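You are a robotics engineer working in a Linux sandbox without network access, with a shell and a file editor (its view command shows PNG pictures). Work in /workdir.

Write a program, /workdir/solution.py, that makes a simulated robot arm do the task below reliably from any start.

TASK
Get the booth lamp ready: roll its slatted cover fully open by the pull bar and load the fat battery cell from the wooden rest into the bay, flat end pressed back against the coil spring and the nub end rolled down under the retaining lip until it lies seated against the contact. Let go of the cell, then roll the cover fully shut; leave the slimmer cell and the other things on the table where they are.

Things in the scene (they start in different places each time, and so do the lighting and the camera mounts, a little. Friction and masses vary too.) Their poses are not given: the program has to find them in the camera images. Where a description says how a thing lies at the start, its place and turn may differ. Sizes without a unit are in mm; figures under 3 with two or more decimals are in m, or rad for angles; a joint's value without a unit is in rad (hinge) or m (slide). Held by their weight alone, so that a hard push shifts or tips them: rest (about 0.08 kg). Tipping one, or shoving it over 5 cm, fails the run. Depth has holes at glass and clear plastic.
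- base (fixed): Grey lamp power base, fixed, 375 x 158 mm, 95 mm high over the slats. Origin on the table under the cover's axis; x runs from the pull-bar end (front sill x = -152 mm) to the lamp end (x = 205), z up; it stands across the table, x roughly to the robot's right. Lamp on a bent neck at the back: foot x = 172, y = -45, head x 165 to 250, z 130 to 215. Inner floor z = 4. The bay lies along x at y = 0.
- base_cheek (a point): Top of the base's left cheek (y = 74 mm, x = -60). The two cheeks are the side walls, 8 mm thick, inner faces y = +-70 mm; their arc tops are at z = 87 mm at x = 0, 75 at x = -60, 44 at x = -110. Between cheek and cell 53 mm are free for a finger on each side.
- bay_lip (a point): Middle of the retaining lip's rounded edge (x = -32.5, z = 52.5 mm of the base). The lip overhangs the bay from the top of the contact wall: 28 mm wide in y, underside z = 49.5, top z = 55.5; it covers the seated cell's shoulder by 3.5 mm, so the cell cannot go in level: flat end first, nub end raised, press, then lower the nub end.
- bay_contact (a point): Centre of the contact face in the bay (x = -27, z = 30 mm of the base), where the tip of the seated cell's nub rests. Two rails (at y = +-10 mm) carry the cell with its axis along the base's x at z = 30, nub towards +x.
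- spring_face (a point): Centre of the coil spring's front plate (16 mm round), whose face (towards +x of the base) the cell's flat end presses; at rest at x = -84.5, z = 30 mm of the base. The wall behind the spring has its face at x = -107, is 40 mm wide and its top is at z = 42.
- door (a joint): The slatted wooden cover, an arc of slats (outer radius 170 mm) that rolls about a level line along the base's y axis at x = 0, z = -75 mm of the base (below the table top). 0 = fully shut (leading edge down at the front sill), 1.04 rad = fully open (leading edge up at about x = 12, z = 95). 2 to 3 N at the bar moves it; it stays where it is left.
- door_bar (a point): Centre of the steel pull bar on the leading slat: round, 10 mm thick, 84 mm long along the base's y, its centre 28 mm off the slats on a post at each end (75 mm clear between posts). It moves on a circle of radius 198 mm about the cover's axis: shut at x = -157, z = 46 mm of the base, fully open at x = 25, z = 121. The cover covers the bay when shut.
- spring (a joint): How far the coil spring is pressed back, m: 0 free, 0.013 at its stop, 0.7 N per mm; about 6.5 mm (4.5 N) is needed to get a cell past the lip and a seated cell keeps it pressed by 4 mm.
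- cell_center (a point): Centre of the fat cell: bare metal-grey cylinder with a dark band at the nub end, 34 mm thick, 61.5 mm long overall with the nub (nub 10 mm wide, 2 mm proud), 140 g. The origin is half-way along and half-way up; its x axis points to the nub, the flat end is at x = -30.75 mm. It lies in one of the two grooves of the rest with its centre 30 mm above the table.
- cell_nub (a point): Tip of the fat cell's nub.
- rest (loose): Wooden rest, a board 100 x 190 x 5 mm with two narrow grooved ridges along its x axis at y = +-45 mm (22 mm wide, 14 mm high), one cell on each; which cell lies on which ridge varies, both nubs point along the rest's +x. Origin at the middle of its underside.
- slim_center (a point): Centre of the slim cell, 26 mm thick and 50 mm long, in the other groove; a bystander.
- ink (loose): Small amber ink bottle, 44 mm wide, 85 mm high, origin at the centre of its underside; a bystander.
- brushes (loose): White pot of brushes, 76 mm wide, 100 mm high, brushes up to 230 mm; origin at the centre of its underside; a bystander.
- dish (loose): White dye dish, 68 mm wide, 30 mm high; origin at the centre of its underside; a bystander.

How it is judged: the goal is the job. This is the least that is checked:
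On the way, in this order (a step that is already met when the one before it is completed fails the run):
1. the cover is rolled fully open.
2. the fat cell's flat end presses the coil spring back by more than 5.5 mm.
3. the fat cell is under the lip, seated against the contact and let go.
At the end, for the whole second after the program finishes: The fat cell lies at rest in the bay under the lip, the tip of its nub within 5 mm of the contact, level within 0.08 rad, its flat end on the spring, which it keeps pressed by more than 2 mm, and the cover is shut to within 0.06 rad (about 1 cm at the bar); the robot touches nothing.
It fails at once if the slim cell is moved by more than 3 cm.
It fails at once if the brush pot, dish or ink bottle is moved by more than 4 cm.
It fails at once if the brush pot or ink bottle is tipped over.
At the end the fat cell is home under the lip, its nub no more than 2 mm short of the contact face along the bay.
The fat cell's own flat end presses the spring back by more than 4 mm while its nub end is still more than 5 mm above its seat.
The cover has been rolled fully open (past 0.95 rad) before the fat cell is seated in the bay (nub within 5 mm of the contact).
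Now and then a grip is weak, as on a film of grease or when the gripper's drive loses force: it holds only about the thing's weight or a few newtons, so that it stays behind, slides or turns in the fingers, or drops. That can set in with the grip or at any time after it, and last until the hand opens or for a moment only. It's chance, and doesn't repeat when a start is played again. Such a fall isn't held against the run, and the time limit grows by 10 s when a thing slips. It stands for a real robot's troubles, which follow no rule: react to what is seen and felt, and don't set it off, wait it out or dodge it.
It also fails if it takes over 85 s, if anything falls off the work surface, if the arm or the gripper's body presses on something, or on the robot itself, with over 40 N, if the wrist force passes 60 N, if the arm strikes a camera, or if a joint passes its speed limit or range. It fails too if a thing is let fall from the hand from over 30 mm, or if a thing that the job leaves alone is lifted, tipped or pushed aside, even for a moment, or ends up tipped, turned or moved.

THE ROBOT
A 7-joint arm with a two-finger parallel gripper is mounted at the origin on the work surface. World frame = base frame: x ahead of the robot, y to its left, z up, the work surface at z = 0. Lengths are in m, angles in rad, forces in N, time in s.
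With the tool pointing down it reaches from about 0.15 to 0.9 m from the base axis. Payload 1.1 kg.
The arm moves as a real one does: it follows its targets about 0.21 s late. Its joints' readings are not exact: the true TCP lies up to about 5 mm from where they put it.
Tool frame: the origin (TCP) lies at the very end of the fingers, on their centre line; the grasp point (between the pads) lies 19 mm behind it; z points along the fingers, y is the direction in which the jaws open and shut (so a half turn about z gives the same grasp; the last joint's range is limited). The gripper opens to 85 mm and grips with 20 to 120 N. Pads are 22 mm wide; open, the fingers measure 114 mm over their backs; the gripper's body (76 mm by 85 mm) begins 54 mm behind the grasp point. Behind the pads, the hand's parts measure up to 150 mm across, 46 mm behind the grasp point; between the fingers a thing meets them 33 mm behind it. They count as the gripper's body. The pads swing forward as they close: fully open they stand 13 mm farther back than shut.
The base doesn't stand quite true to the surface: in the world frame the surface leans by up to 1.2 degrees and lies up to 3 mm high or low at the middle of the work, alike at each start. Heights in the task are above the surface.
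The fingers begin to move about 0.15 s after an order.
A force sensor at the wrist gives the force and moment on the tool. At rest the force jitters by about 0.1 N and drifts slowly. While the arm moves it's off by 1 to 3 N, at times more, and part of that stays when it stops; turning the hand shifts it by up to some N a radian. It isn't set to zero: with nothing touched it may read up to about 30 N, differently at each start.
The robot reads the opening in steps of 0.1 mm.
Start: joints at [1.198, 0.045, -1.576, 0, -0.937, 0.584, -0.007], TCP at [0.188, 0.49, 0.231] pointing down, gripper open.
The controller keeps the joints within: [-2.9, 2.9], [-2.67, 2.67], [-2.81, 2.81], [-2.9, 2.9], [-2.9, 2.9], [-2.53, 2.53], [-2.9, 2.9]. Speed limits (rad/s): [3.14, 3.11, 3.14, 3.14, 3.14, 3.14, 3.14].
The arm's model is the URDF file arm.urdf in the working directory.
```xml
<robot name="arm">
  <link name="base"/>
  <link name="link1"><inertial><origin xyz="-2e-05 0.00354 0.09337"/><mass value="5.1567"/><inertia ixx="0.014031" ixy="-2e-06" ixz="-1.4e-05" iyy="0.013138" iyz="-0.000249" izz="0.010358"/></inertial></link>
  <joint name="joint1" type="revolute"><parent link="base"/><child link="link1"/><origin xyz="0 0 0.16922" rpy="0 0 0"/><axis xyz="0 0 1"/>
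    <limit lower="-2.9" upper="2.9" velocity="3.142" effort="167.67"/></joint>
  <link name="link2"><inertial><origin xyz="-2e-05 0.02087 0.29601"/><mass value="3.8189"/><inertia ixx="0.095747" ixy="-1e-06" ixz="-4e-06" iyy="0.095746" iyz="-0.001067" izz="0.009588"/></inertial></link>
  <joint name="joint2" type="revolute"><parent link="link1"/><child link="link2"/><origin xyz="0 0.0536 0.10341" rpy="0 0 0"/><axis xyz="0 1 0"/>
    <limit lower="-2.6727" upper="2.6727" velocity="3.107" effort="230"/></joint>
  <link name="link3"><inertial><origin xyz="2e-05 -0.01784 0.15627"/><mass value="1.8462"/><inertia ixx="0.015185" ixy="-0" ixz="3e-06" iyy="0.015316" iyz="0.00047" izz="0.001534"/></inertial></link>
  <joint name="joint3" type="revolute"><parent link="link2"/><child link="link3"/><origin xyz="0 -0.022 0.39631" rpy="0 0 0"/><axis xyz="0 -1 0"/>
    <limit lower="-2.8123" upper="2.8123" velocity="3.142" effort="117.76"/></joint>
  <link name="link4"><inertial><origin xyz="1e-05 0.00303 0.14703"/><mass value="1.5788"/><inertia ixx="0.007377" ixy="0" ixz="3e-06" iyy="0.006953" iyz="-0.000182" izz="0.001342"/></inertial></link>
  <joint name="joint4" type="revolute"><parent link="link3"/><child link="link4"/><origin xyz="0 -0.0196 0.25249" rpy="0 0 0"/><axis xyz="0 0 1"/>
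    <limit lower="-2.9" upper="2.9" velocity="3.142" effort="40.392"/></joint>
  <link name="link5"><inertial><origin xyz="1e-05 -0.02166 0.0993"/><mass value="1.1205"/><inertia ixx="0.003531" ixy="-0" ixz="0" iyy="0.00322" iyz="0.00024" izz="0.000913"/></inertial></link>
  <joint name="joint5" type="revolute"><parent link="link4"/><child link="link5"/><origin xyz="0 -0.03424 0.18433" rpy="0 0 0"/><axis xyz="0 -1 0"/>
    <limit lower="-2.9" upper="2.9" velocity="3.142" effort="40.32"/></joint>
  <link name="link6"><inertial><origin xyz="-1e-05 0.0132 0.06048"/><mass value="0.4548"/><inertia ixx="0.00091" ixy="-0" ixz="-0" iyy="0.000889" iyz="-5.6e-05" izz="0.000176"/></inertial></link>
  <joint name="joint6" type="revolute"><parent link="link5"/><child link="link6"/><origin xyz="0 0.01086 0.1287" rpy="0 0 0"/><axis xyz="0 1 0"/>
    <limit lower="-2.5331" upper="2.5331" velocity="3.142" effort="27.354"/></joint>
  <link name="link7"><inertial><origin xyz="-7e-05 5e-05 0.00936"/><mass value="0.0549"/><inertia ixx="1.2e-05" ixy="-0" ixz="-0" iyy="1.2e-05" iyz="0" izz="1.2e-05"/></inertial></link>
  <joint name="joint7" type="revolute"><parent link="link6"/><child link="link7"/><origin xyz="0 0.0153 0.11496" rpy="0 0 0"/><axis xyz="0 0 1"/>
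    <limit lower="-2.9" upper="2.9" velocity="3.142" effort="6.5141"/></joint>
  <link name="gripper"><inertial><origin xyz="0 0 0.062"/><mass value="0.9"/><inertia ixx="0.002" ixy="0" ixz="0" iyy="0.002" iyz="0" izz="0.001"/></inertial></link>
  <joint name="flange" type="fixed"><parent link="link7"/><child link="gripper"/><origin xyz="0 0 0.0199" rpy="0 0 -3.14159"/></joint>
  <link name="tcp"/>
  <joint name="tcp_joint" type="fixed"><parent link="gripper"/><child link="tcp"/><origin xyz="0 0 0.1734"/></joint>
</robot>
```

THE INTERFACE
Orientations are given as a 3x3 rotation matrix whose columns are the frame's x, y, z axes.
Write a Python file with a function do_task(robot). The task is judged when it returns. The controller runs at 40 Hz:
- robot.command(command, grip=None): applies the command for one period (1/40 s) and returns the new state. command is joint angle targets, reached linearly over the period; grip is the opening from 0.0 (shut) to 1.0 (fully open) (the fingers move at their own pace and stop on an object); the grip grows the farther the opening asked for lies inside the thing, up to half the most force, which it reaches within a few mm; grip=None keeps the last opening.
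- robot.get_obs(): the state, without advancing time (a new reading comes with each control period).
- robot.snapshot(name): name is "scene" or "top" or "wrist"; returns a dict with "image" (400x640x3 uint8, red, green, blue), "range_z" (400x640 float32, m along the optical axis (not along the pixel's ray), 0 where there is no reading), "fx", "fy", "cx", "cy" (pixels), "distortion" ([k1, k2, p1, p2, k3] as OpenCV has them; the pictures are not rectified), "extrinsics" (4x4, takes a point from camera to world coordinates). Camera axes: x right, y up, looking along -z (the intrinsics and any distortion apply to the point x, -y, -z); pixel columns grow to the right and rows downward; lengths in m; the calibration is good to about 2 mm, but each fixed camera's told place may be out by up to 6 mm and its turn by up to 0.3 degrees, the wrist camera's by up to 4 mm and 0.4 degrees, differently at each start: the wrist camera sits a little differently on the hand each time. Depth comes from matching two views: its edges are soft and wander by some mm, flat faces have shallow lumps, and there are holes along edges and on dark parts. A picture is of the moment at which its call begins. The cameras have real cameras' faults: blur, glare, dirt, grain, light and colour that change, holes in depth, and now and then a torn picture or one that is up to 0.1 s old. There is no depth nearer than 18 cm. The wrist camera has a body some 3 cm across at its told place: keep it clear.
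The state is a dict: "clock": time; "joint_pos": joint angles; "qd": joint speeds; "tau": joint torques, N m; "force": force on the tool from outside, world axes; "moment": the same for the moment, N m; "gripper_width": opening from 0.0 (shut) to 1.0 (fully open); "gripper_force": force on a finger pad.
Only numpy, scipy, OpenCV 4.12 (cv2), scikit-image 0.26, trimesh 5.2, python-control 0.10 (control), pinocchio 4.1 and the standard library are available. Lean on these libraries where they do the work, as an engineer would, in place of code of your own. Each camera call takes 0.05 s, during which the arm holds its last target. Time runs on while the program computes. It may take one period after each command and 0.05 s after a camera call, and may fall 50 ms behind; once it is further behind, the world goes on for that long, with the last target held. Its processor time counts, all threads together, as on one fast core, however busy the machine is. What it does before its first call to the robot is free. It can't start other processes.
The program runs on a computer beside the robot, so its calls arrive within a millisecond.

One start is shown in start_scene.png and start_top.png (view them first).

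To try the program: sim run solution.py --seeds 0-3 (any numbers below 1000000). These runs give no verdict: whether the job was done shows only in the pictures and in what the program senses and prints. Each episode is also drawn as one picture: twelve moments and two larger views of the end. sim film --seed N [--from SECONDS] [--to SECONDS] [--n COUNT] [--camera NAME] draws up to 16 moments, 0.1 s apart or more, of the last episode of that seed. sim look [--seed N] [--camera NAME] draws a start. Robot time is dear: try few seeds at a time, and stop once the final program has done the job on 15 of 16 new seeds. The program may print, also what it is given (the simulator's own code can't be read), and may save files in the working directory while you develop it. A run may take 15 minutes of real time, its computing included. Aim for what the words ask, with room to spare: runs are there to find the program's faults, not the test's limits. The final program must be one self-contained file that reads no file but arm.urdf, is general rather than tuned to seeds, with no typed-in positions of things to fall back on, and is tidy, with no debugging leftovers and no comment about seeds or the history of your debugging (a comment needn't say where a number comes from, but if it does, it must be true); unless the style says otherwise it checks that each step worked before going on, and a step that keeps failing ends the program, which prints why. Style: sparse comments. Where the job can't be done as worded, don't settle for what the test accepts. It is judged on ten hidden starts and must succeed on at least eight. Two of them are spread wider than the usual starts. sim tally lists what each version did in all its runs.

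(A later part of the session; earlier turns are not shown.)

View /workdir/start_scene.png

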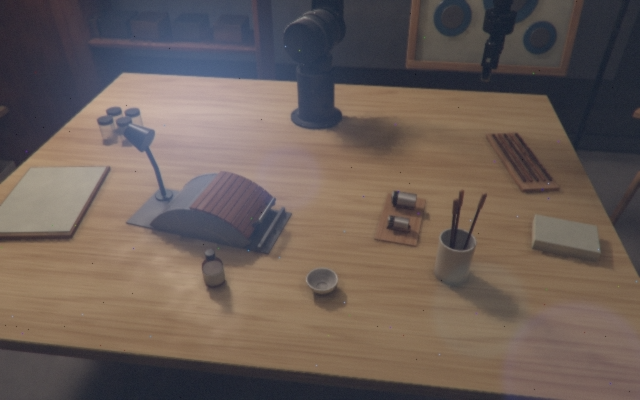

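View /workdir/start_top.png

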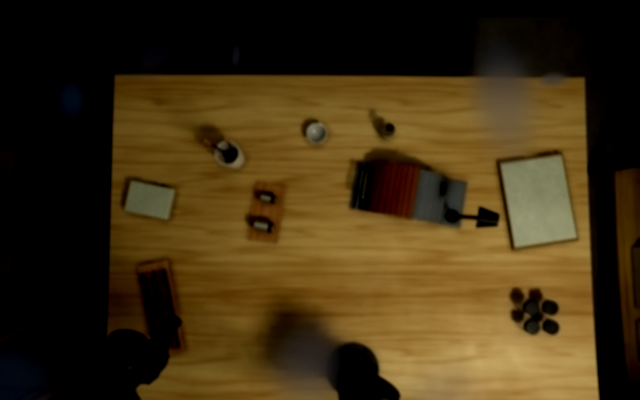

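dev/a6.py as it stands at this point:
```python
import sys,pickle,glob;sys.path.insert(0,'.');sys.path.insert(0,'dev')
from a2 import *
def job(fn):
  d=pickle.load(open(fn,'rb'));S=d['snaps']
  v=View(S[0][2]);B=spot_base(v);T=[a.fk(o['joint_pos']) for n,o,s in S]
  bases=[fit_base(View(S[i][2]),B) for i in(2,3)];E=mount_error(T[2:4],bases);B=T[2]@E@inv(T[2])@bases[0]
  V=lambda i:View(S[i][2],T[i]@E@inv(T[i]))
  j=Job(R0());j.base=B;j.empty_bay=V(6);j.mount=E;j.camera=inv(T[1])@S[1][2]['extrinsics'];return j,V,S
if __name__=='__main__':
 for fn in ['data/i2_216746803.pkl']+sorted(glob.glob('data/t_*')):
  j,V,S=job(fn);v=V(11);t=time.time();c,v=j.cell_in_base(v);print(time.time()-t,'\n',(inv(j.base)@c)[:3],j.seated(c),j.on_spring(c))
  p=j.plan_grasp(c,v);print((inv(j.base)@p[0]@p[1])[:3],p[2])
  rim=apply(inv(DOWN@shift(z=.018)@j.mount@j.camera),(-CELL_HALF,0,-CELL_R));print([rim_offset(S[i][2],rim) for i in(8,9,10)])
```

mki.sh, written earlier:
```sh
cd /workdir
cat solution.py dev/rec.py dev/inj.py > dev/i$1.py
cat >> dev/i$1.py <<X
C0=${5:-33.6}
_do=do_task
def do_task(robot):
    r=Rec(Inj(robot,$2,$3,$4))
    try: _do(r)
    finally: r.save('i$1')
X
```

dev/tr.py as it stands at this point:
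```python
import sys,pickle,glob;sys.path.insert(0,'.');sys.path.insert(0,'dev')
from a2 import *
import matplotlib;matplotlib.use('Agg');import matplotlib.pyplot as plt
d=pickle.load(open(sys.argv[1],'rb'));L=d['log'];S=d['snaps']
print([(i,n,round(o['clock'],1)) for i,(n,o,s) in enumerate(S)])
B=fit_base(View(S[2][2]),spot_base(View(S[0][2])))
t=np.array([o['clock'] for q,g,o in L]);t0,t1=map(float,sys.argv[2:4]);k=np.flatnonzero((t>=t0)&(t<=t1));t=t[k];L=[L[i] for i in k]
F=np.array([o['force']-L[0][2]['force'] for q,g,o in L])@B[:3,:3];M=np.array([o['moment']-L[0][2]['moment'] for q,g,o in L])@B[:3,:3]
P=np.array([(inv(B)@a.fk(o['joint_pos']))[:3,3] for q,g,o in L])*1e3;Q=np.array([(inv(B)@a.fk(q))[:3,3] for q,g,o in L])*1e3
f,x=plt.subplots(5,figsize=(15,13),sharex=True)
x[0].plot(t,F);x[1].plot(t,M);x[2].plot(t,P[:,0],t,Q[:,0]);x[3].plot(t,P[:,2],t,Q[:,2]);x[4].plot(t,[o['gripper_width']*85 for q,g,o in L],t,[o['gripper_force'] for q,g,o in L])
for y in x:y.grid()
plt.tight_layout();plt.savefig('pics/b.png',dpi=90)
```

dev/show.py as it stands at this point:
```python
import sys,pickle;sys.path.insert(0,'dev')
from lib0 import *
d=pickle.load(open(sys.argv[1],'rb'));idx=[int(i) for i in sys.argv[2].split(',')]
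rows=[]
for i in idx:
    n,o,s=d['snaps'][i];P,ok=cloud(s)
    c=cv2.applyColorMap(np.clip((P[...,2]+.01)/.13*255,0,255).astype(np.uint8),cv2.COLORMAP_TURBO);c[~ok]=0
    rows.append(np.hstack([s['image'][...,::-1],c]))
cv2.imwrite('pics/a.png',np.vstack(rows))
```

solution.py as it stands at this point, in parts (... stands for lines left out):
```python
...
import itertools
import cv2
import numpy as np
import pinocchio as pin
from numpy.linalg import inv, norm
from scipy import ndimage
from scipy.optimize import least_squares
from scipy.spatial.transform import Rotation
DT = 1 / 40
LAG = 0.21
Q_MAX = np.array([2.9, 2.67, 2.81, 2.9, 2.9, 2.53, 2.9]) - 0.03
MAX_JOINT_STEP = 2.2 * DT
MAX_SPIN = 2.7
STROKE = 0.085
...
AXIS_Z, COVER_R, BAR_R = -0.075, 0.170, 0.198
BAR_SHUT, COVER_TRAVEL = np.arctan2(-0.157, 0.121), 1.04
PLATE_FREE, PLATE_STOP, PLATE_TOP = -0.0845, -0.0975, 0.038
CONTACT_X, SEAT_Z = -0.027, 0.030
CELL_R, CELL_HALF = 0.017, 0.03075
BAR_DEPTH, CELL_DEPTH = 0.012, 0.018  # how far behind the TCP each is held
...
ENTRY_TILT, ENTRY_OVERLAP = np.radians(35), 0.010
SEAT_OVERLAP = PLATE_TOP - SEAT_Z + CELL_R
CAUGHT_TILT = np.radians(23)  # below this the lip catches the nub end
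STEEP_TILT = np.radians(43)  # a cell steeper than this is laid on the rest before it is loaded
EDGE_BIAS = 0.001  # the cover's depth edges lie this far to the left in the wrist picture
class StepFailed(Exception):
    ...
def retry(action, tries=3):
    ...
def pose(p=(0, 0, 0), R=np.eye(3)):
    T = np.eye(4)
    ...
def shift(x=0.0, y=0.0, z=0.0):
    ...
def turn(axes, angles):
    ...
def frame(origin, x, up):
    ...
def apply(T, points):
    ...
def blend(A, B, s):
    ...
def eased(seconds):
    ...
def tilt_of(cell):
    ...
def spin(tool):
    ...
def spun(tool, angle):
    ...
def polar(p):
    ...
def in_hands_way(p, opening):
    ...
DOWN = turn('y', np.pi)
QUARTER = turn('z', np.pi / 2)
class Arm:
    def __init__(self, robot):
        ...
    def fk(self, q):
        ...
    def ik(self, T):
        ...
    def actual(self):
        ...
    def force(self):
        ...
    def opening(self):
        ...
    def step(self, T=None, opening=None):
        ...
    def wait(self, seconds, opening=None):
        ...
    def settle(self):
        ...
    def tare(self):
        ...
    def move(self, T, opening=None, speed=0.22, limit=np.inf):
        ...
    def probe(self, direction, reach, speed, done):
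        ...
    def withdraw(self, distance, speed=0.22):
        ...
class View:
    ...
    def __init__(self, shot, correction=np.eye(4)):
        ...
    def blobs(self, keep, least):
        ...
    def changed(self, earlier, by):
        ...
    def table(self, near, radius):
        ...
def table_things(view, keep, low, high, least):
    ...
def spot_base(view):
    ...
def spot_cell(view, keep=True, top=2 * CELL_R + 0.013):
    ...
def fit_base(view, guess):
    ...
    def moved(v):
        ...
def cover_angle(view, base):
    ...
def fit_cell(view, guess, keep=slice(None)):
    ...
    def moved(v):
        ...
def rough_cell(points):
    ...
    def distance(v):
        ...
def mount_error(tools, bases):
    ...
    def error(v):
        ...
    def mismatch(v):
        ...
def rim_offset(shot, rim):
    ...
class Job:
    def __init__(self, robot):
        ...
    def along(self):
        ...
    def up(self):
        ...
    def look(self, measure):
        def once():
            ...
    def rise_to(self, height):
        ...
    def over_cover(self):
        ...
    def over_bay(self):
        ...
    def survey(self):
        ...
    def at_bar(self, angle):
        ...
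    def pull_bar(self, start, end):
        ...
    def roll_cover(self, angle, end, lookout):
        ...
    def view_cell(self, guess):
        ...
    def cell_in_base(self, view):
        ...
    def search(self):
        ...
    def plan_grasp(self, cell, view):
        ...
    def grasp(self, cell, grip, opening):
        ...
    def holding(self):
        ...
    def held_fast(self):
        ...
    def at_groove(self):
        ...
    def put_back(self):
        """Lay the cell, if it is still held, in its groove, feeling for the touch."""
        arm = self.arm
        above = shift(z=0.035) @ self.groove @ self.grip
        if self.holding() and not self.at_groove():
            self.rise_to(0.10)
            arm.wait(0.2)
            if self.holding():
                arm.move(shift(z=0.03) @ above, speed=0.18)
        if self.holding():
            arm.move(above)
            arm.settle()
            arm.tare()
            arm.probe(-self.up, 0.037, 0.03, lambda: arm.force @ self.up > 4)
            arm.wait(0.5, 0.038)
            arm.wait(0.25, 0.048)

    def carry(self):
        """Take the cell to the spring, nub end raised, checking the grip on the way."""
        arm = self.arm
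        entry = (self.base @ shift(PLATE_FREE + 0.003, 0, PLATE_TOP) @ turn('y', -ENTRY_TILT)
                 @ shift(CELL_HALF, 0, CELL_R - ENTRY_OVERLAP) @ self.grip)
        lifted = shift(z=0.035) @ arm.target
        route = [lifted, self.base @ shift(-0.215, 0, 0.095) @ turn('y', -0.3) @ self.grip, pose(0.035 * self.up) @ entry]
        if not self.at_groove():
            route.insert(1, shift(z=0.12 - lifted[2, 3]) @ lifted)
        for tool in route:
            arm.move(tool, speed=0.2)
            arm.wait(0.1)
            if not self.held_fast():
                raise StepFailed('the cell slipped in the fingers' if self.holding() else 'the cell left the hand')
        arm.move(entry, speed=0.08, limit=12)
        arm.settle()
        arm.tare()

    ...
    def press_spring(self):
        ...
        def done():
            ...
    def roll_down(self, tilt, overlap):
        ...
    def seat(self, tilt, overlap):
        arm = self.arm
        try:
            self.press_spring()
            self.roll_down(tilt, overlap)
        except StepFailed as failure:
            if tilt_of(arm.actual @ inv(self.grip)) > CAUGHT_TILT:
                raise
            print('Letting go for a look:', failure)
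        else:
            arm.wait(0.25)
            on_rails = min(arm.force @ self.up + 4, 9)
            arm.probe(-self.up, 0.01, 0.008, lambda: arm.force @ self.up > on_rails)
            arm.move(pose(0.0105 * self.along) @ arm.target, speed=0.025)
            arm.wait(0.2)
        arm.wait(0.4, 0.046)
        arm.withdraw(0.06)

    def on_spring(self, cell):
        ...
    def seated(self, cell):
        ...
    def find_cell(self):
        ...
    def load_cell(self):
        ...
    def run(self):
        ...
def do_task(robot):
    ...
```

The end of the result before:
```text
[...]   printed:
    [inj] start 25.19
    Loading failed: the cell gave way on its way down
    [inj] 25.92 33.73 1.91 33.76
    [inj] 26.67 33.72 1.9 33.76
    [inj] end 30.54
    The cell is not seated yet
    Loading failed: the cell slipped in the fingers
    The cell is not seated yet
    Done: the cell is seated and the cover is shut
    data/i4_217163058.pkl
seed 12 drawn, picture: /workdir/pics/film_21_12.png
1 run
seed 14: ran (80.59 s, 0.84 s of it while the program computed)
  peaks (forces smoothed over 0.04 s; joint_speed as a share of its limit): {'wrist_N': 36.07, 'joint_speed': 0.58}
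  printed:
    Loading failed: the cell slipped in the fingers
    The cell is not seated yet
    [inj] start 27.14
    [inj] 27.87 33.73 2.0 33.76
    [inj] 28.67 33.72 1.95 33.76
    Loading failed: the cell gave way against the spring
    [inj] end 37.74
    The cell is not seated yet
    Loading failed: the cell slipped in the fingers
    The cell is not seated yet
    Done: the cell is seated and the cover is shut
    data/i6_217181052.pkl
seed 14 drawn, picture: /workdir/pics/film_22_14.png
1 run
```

```bash
cd /workdir; cat > dev/a7.py <<'E'
import sys;sys.path.insert(0,'dev')
from a6 import *
import matplotlib;matplotlib.use('Agg');import matplotlib.pyplot as plt
fs=sys.argv[1:];f,x=plt.subplots(len(fs),figsize=(20,4*len(fs)),squeeze=False);ims=[]
for fn,y in zip(fs,x[:,0]):
  j,V,S=job(fn);rim=apply(inv(DOWN@shift(z=.018)@j.mount@j.camera),(-CELL_HALF,0,-CELL_R));print(fn);r=[]
  for n,o,s in S:
    if o['gripper_force']>5:
      print('  ',round(o['clock'],1),rim_offset(s,rim),o['gripper_force'].__round__(1),round(o['gripper_width']*85,1))
      r.append(np.vstack([s['image'][170:330,240:370,::-1],np.dstack([(s['range_z'][170:260,240:370]>0)*np.uint8(255)]*3)]))
  ims.append(np.hstack((r+[r[0]*0]*14)[:14]))
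  L=pickle.load(open(fn,'rb'))['log'];t=[o['clock'] for q,g,o in L]
  y.plot(t,np.array([o['force']-L[0][2]['force'] for q,g,o in L])@j.base[:3,:3]);y.plot(t,[o['gripper_width']*8.5 for q,g,o in L],'k',t,[a.fk(o['joint_pos'])[2,3]*100 for q,g,o in L],'m');y.grid()
plt.tight_layout();plt.savefig('pics/b.png',dpi=90);cv2.imwrite('pics/a.png',np.vstack(ims))
E
python dev/a7.py data/i2_2171* data/i5* data/i4* data/i6*
```

View /workdir/pics/b.png

View /workdir/pics/a.png

```text
data/i2_217138235.pkl
   19.4 2.212627355787049 59.5 32.2
   21.2 1.7681829113426204 59.5 32.2
   22.5 1.7681829113426204 59.5 32.2
   36.1 2.101516244675935 59.5 32.2
   38.0 1.7681829113426204 59.5 32.2
   39.3 1.5459606891203919 59.5 32.2
data/i5_217152277.pkl
   19.1 1.6650739056616146 59.5 32.1
   21.0 1.6650739056616146 59.5 32.1
   22.3 1.6650739056616146 59.6 32.1
   39.8 -0.3349260943383854 59.6 32.0
   40.7 -1.0015927610050426 59.6 32.0
   42.5 -1.0015927610050426 59.5 32.0
   43.8 -1.0015927610050426 59.6 32.0
data/i4_217163058.pkl
   18.4 None 59.5 32.1
   19.8 1.3088612724697555 59.5 32.1
   21.1 0.9755279391364127 59.5 32.1
   36.4 None 62.9 32.0
   37.8 -0.6911387275302445 63.0 32.0
   37.9 -0.6911387275302445 63.0 32.0
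   47.9 2.086639050247527 59.5 32.1
   49.3 1.531083494691984 59.5 32.1
   50.6 1.3088612724697555 59.5 32.1
data/i6_217181052.pkl
   19.5 -0.8326002351297177 63.7 31.9
   19.5 -0.943711346240832 63.7 31.9
   26.8 2.2785108759813966 59.5 32.2
   43.3 2.2785108759813966 59.5 32.2
   44.9 2.2785108759813966 59.5 32.2
   57.3 2.2785108759813966 59.5 32.2
   59.0 2.2785108759813966 59.5 32.2
   60.3 2.2785108759813966 59.5 32.2
```

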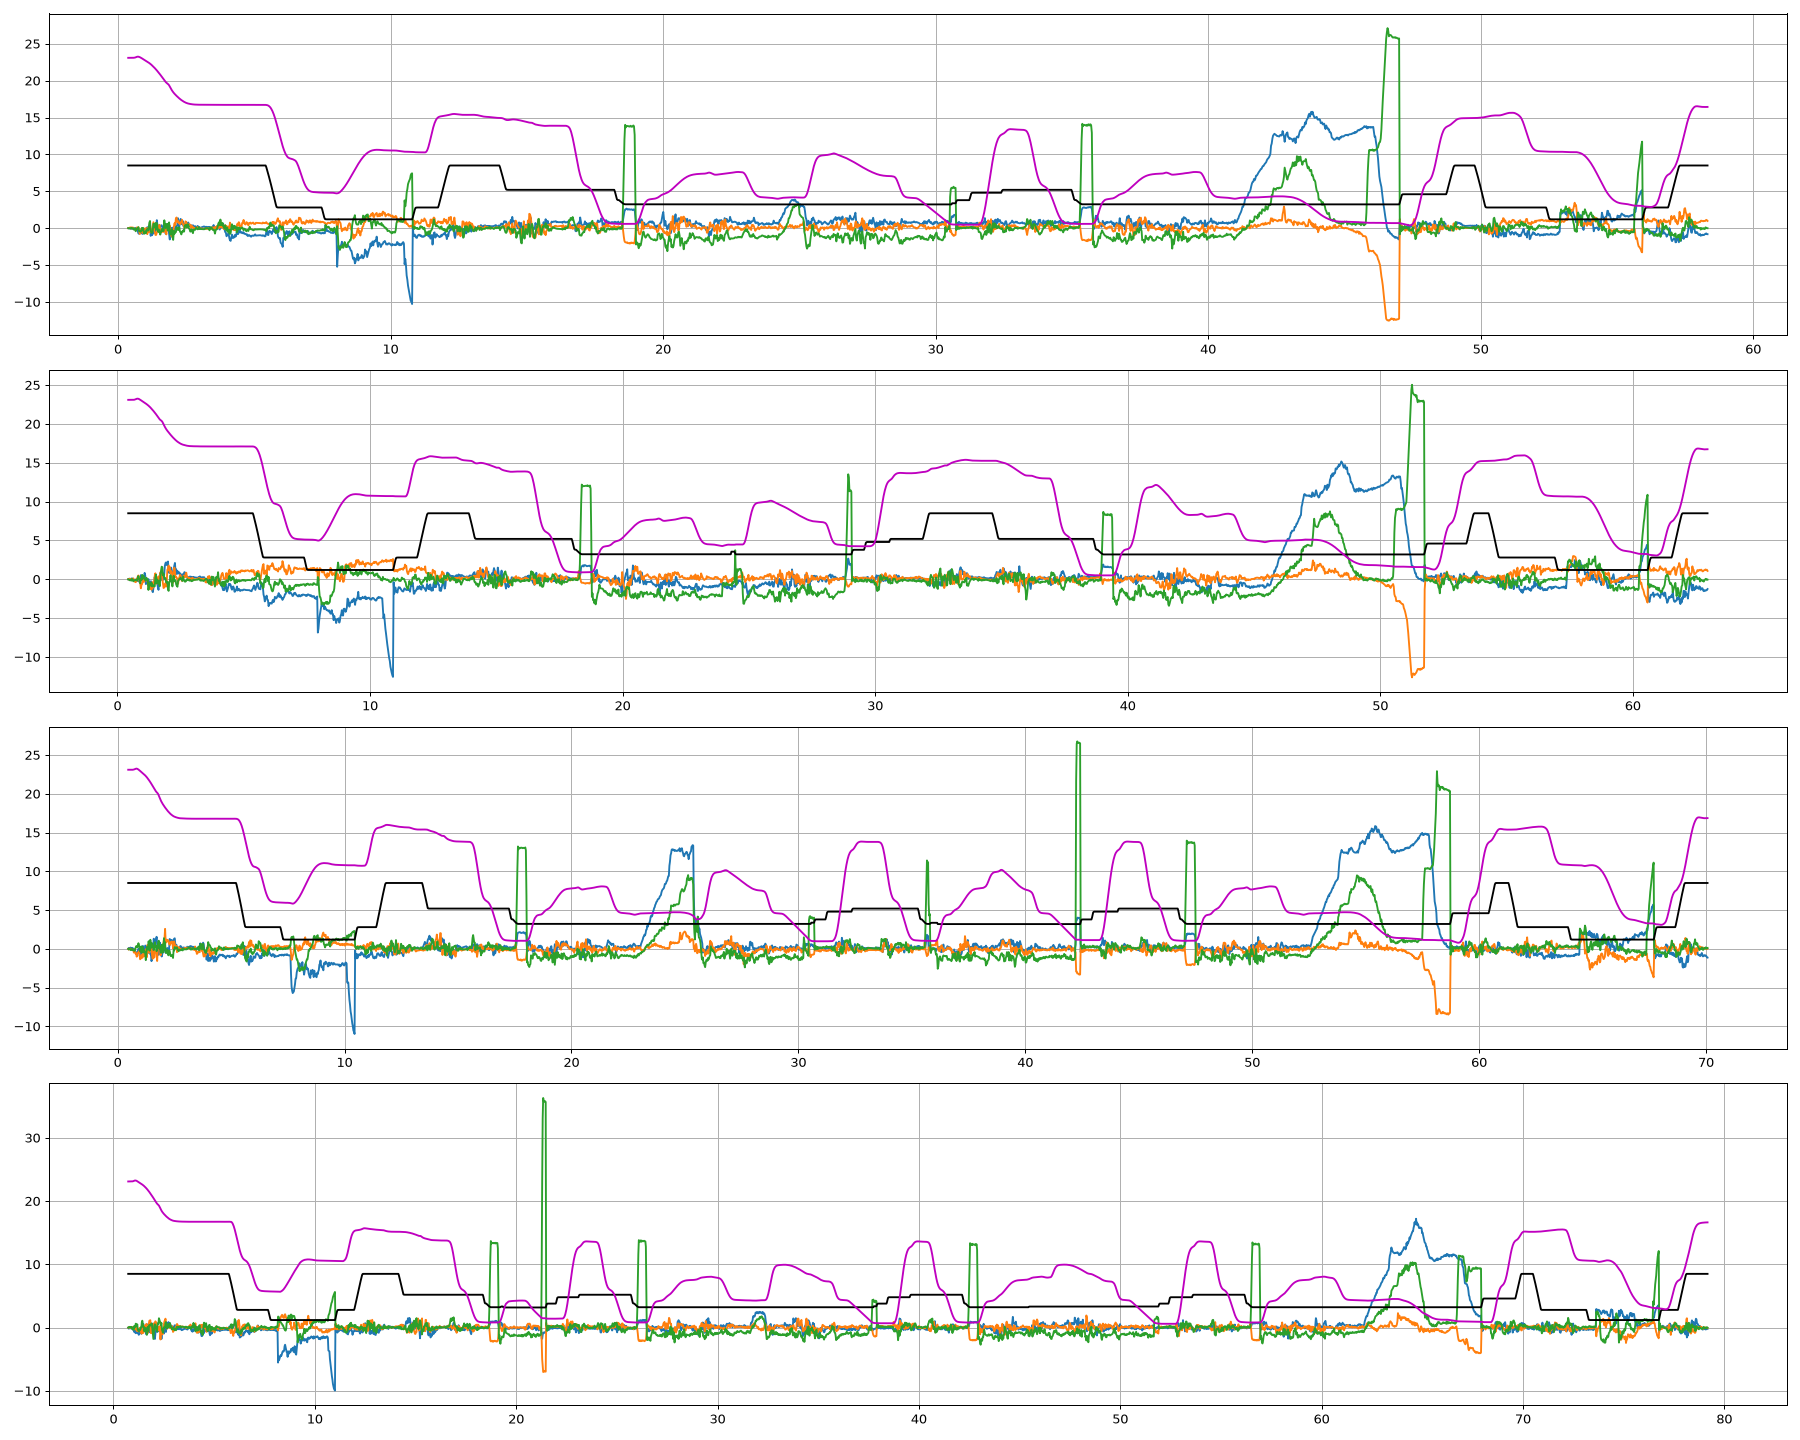

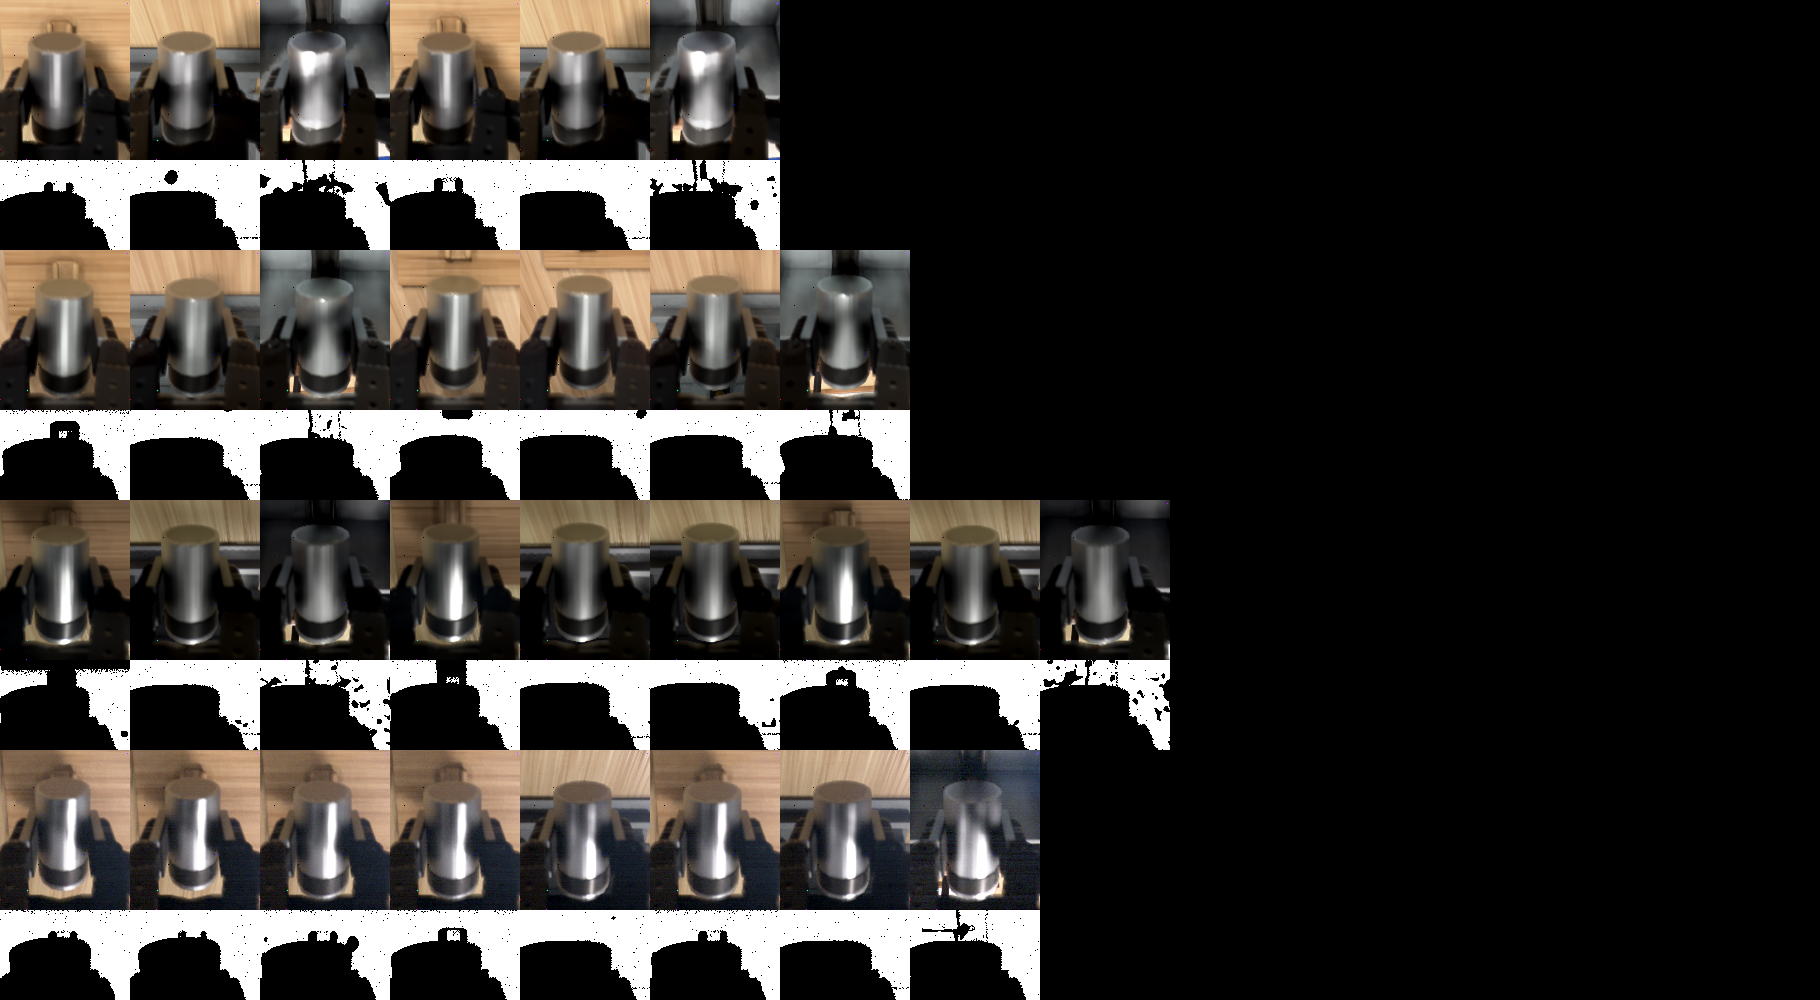

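```bash
cd /workdir; python - <<'E'
s=open('solution.py').read()
def rep(a,b):
    global s
    assert a in s,a
    s=s.replace(a,b)
rep("""            arm.probe(-self.up, 0.037, 0.03, lambda: arm.force @ self.up > 4)
""","""            for reach, speed in ((0.022, 0.025), (0.015, 0.011)):
                if arm.probe(-self.up, reach, speed, lambda: arm.force @ self.up > 3):
                    break
""")
rep("lifted = shift(z=0.035) @ arm.target","lifted = shift(z=0.043) @ arm.target")
rep("""            arm.move(pose(0.0105 * self.along) @ arm.target, speed=0.025)
""","""            arm.step(pose(((arm.actual - arm.target)[:3, 3] @ self.up + 0.0007) * self.up) @ arm.target)
            arm.move(pose(0.0105 * self.along) @ arm.target, speed=0.025)
""")
open('solution.py','w').write(s)
E
sim tally; sim film --seed 13 --from 28 --to 32 --n 12 --camera wrist
sh dev/mki.sh 7 104.45 99 1.5 33.72; sh dev/mki.sh 8 101.5 99 0;sh dev/mki.sh 9 104.2 99 1.5 33.72
sim run dev/i7.py --seeds 15 & sim run dev/i8.py --seeds 16 & sim run dev/i9.py --seeds 17 & wait
```

```text
version 1, dev/grab.py: 4 runs, on seeds 0-3; peak wrist force 0 N, highest fall 0 mm, largest shift of a thing to be left alone 0 mm
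version 2, dev/e1.py: 2 runs, on seeds 0-1; peak wrist force 1 N, highest fall 0 mm, largest shift of a thing to be left alone 0 mm
version 3, dev/t.py: 7 runs, on seeds 0-6; peak wrist force 18 N, highest fall 0 mm, largest shift of a thing to be left alone 0 mm
version 4, dev/t.py: 2 runs, on seeds 7-8; peak wrist force 19 N, highest fall 0 mm, largest shift of a thing to be left alone 0 mm
version 5, dev/i1.py: 1 runs, on seeds 9; peak wrist force 18 N, highest fall 0 mm, largest shift of a thing to be left alone 0 mm
version 6, dev/i2.py: 1 runs, on seeds 10; peak wrist force 34 N, highest fall 2 mm, largest shift of a thing to be left alone 0 mm
version 7, dev/i3.py: 1 runs, on seeds 11; peak wrist force 16 N, highest fall 35 mm, largest shift of a thing to be left alone 0 mm
version 8, dev/i2.py: 1 runs, on seeds 10; peak wrist force 29 N, highest fall 0 mm, largest shift of a thing to be left alone 0 mm
version 9, dev/i5.py: 1 runs, on seeds 13; peak wrist force 27 N, highest fall 4 mm, largest shift of a thing to be left alone 0 mm
version 10, dev/i4.py: 1 runs, on seeds 12; peak wrist force 27 N, highest fall 0 mm, largest shift of a thing to be left alone 0 mm
version 11, dev/i6.py: 1 runs, on seeds 14; peak wrist force 36 N, highest fall 0 mm, largest shift of a thing to be left alone 0 mm
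The program as it stands hasn't run.
picture: /workdir/pics/part_1_13.png
seed 15: ran (49.27 s, 0.37 s of it while the program computed)
  peaks (forces smoothed over 0.04 s; joint_speed as a share of its limit): {'wrist_N': 22.2, 'joint_speed': 0.58}
  printed:
    [inj] start 26.77
    Letting go for a look: the cell gave way on its way down
    [inj] end 27.07
    The cell is not seated yet
    Done: the cell is seated and the cover is shut
    data/i7_217344508.pkl
seed 15 drawn, picture: /workdir/pics/film_23_15.png
1 run
seed 16: ran (74.36 s, 0.11 s of it while the program computed)
  peaks (forces smoothed over 0.04 s; joint_speed as a share of its limit): {'wrist_N': 17.75, 'joint_speed': 0.58}
  printed:
    [inj] start 23.36
    Loading failed: the cell gave way against the spring
    [inj] 24.08 35.5 0.01 35.54
    [inj] 24.83 35.5 0.0 35.54
    [inj] end 30.61
    Trying again: the fat cell is not in view
    Trying again: the fat cell is not in view
    Not on the rest: the fat cell is not in view
    The cell is not seated yet
    The cell is not seated yet
    Done: the cell is seated and the cover is shut
    data/i8_217384207.pkl
seed 16 drawn, picture: /workdir/pics/film_25_16.png
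1 run
seed 17: ran (79.47 s, 0.49 s of it while the program computed)
  peaks (forces smoothed over 0.04 s; joint_speed as a share of its limit): {'wrist_N': 18.06, 'joint_speed': 0.58}
  printed:
    [inj] start 27.14
    Letting go for a look: the cell gave way on its way down
    [inj] end 27.44
    The cell is not seated yet
    The cell is not seated yet
    Loading failed: the cell slipped in the fingers
    The cell is not seated yet
    Done: the cell is seated and the cover is shut
    data/i9_217392986.pkl
seed 17 drawn, picture: /workdir/pics/film_24_17.png
1 run
```

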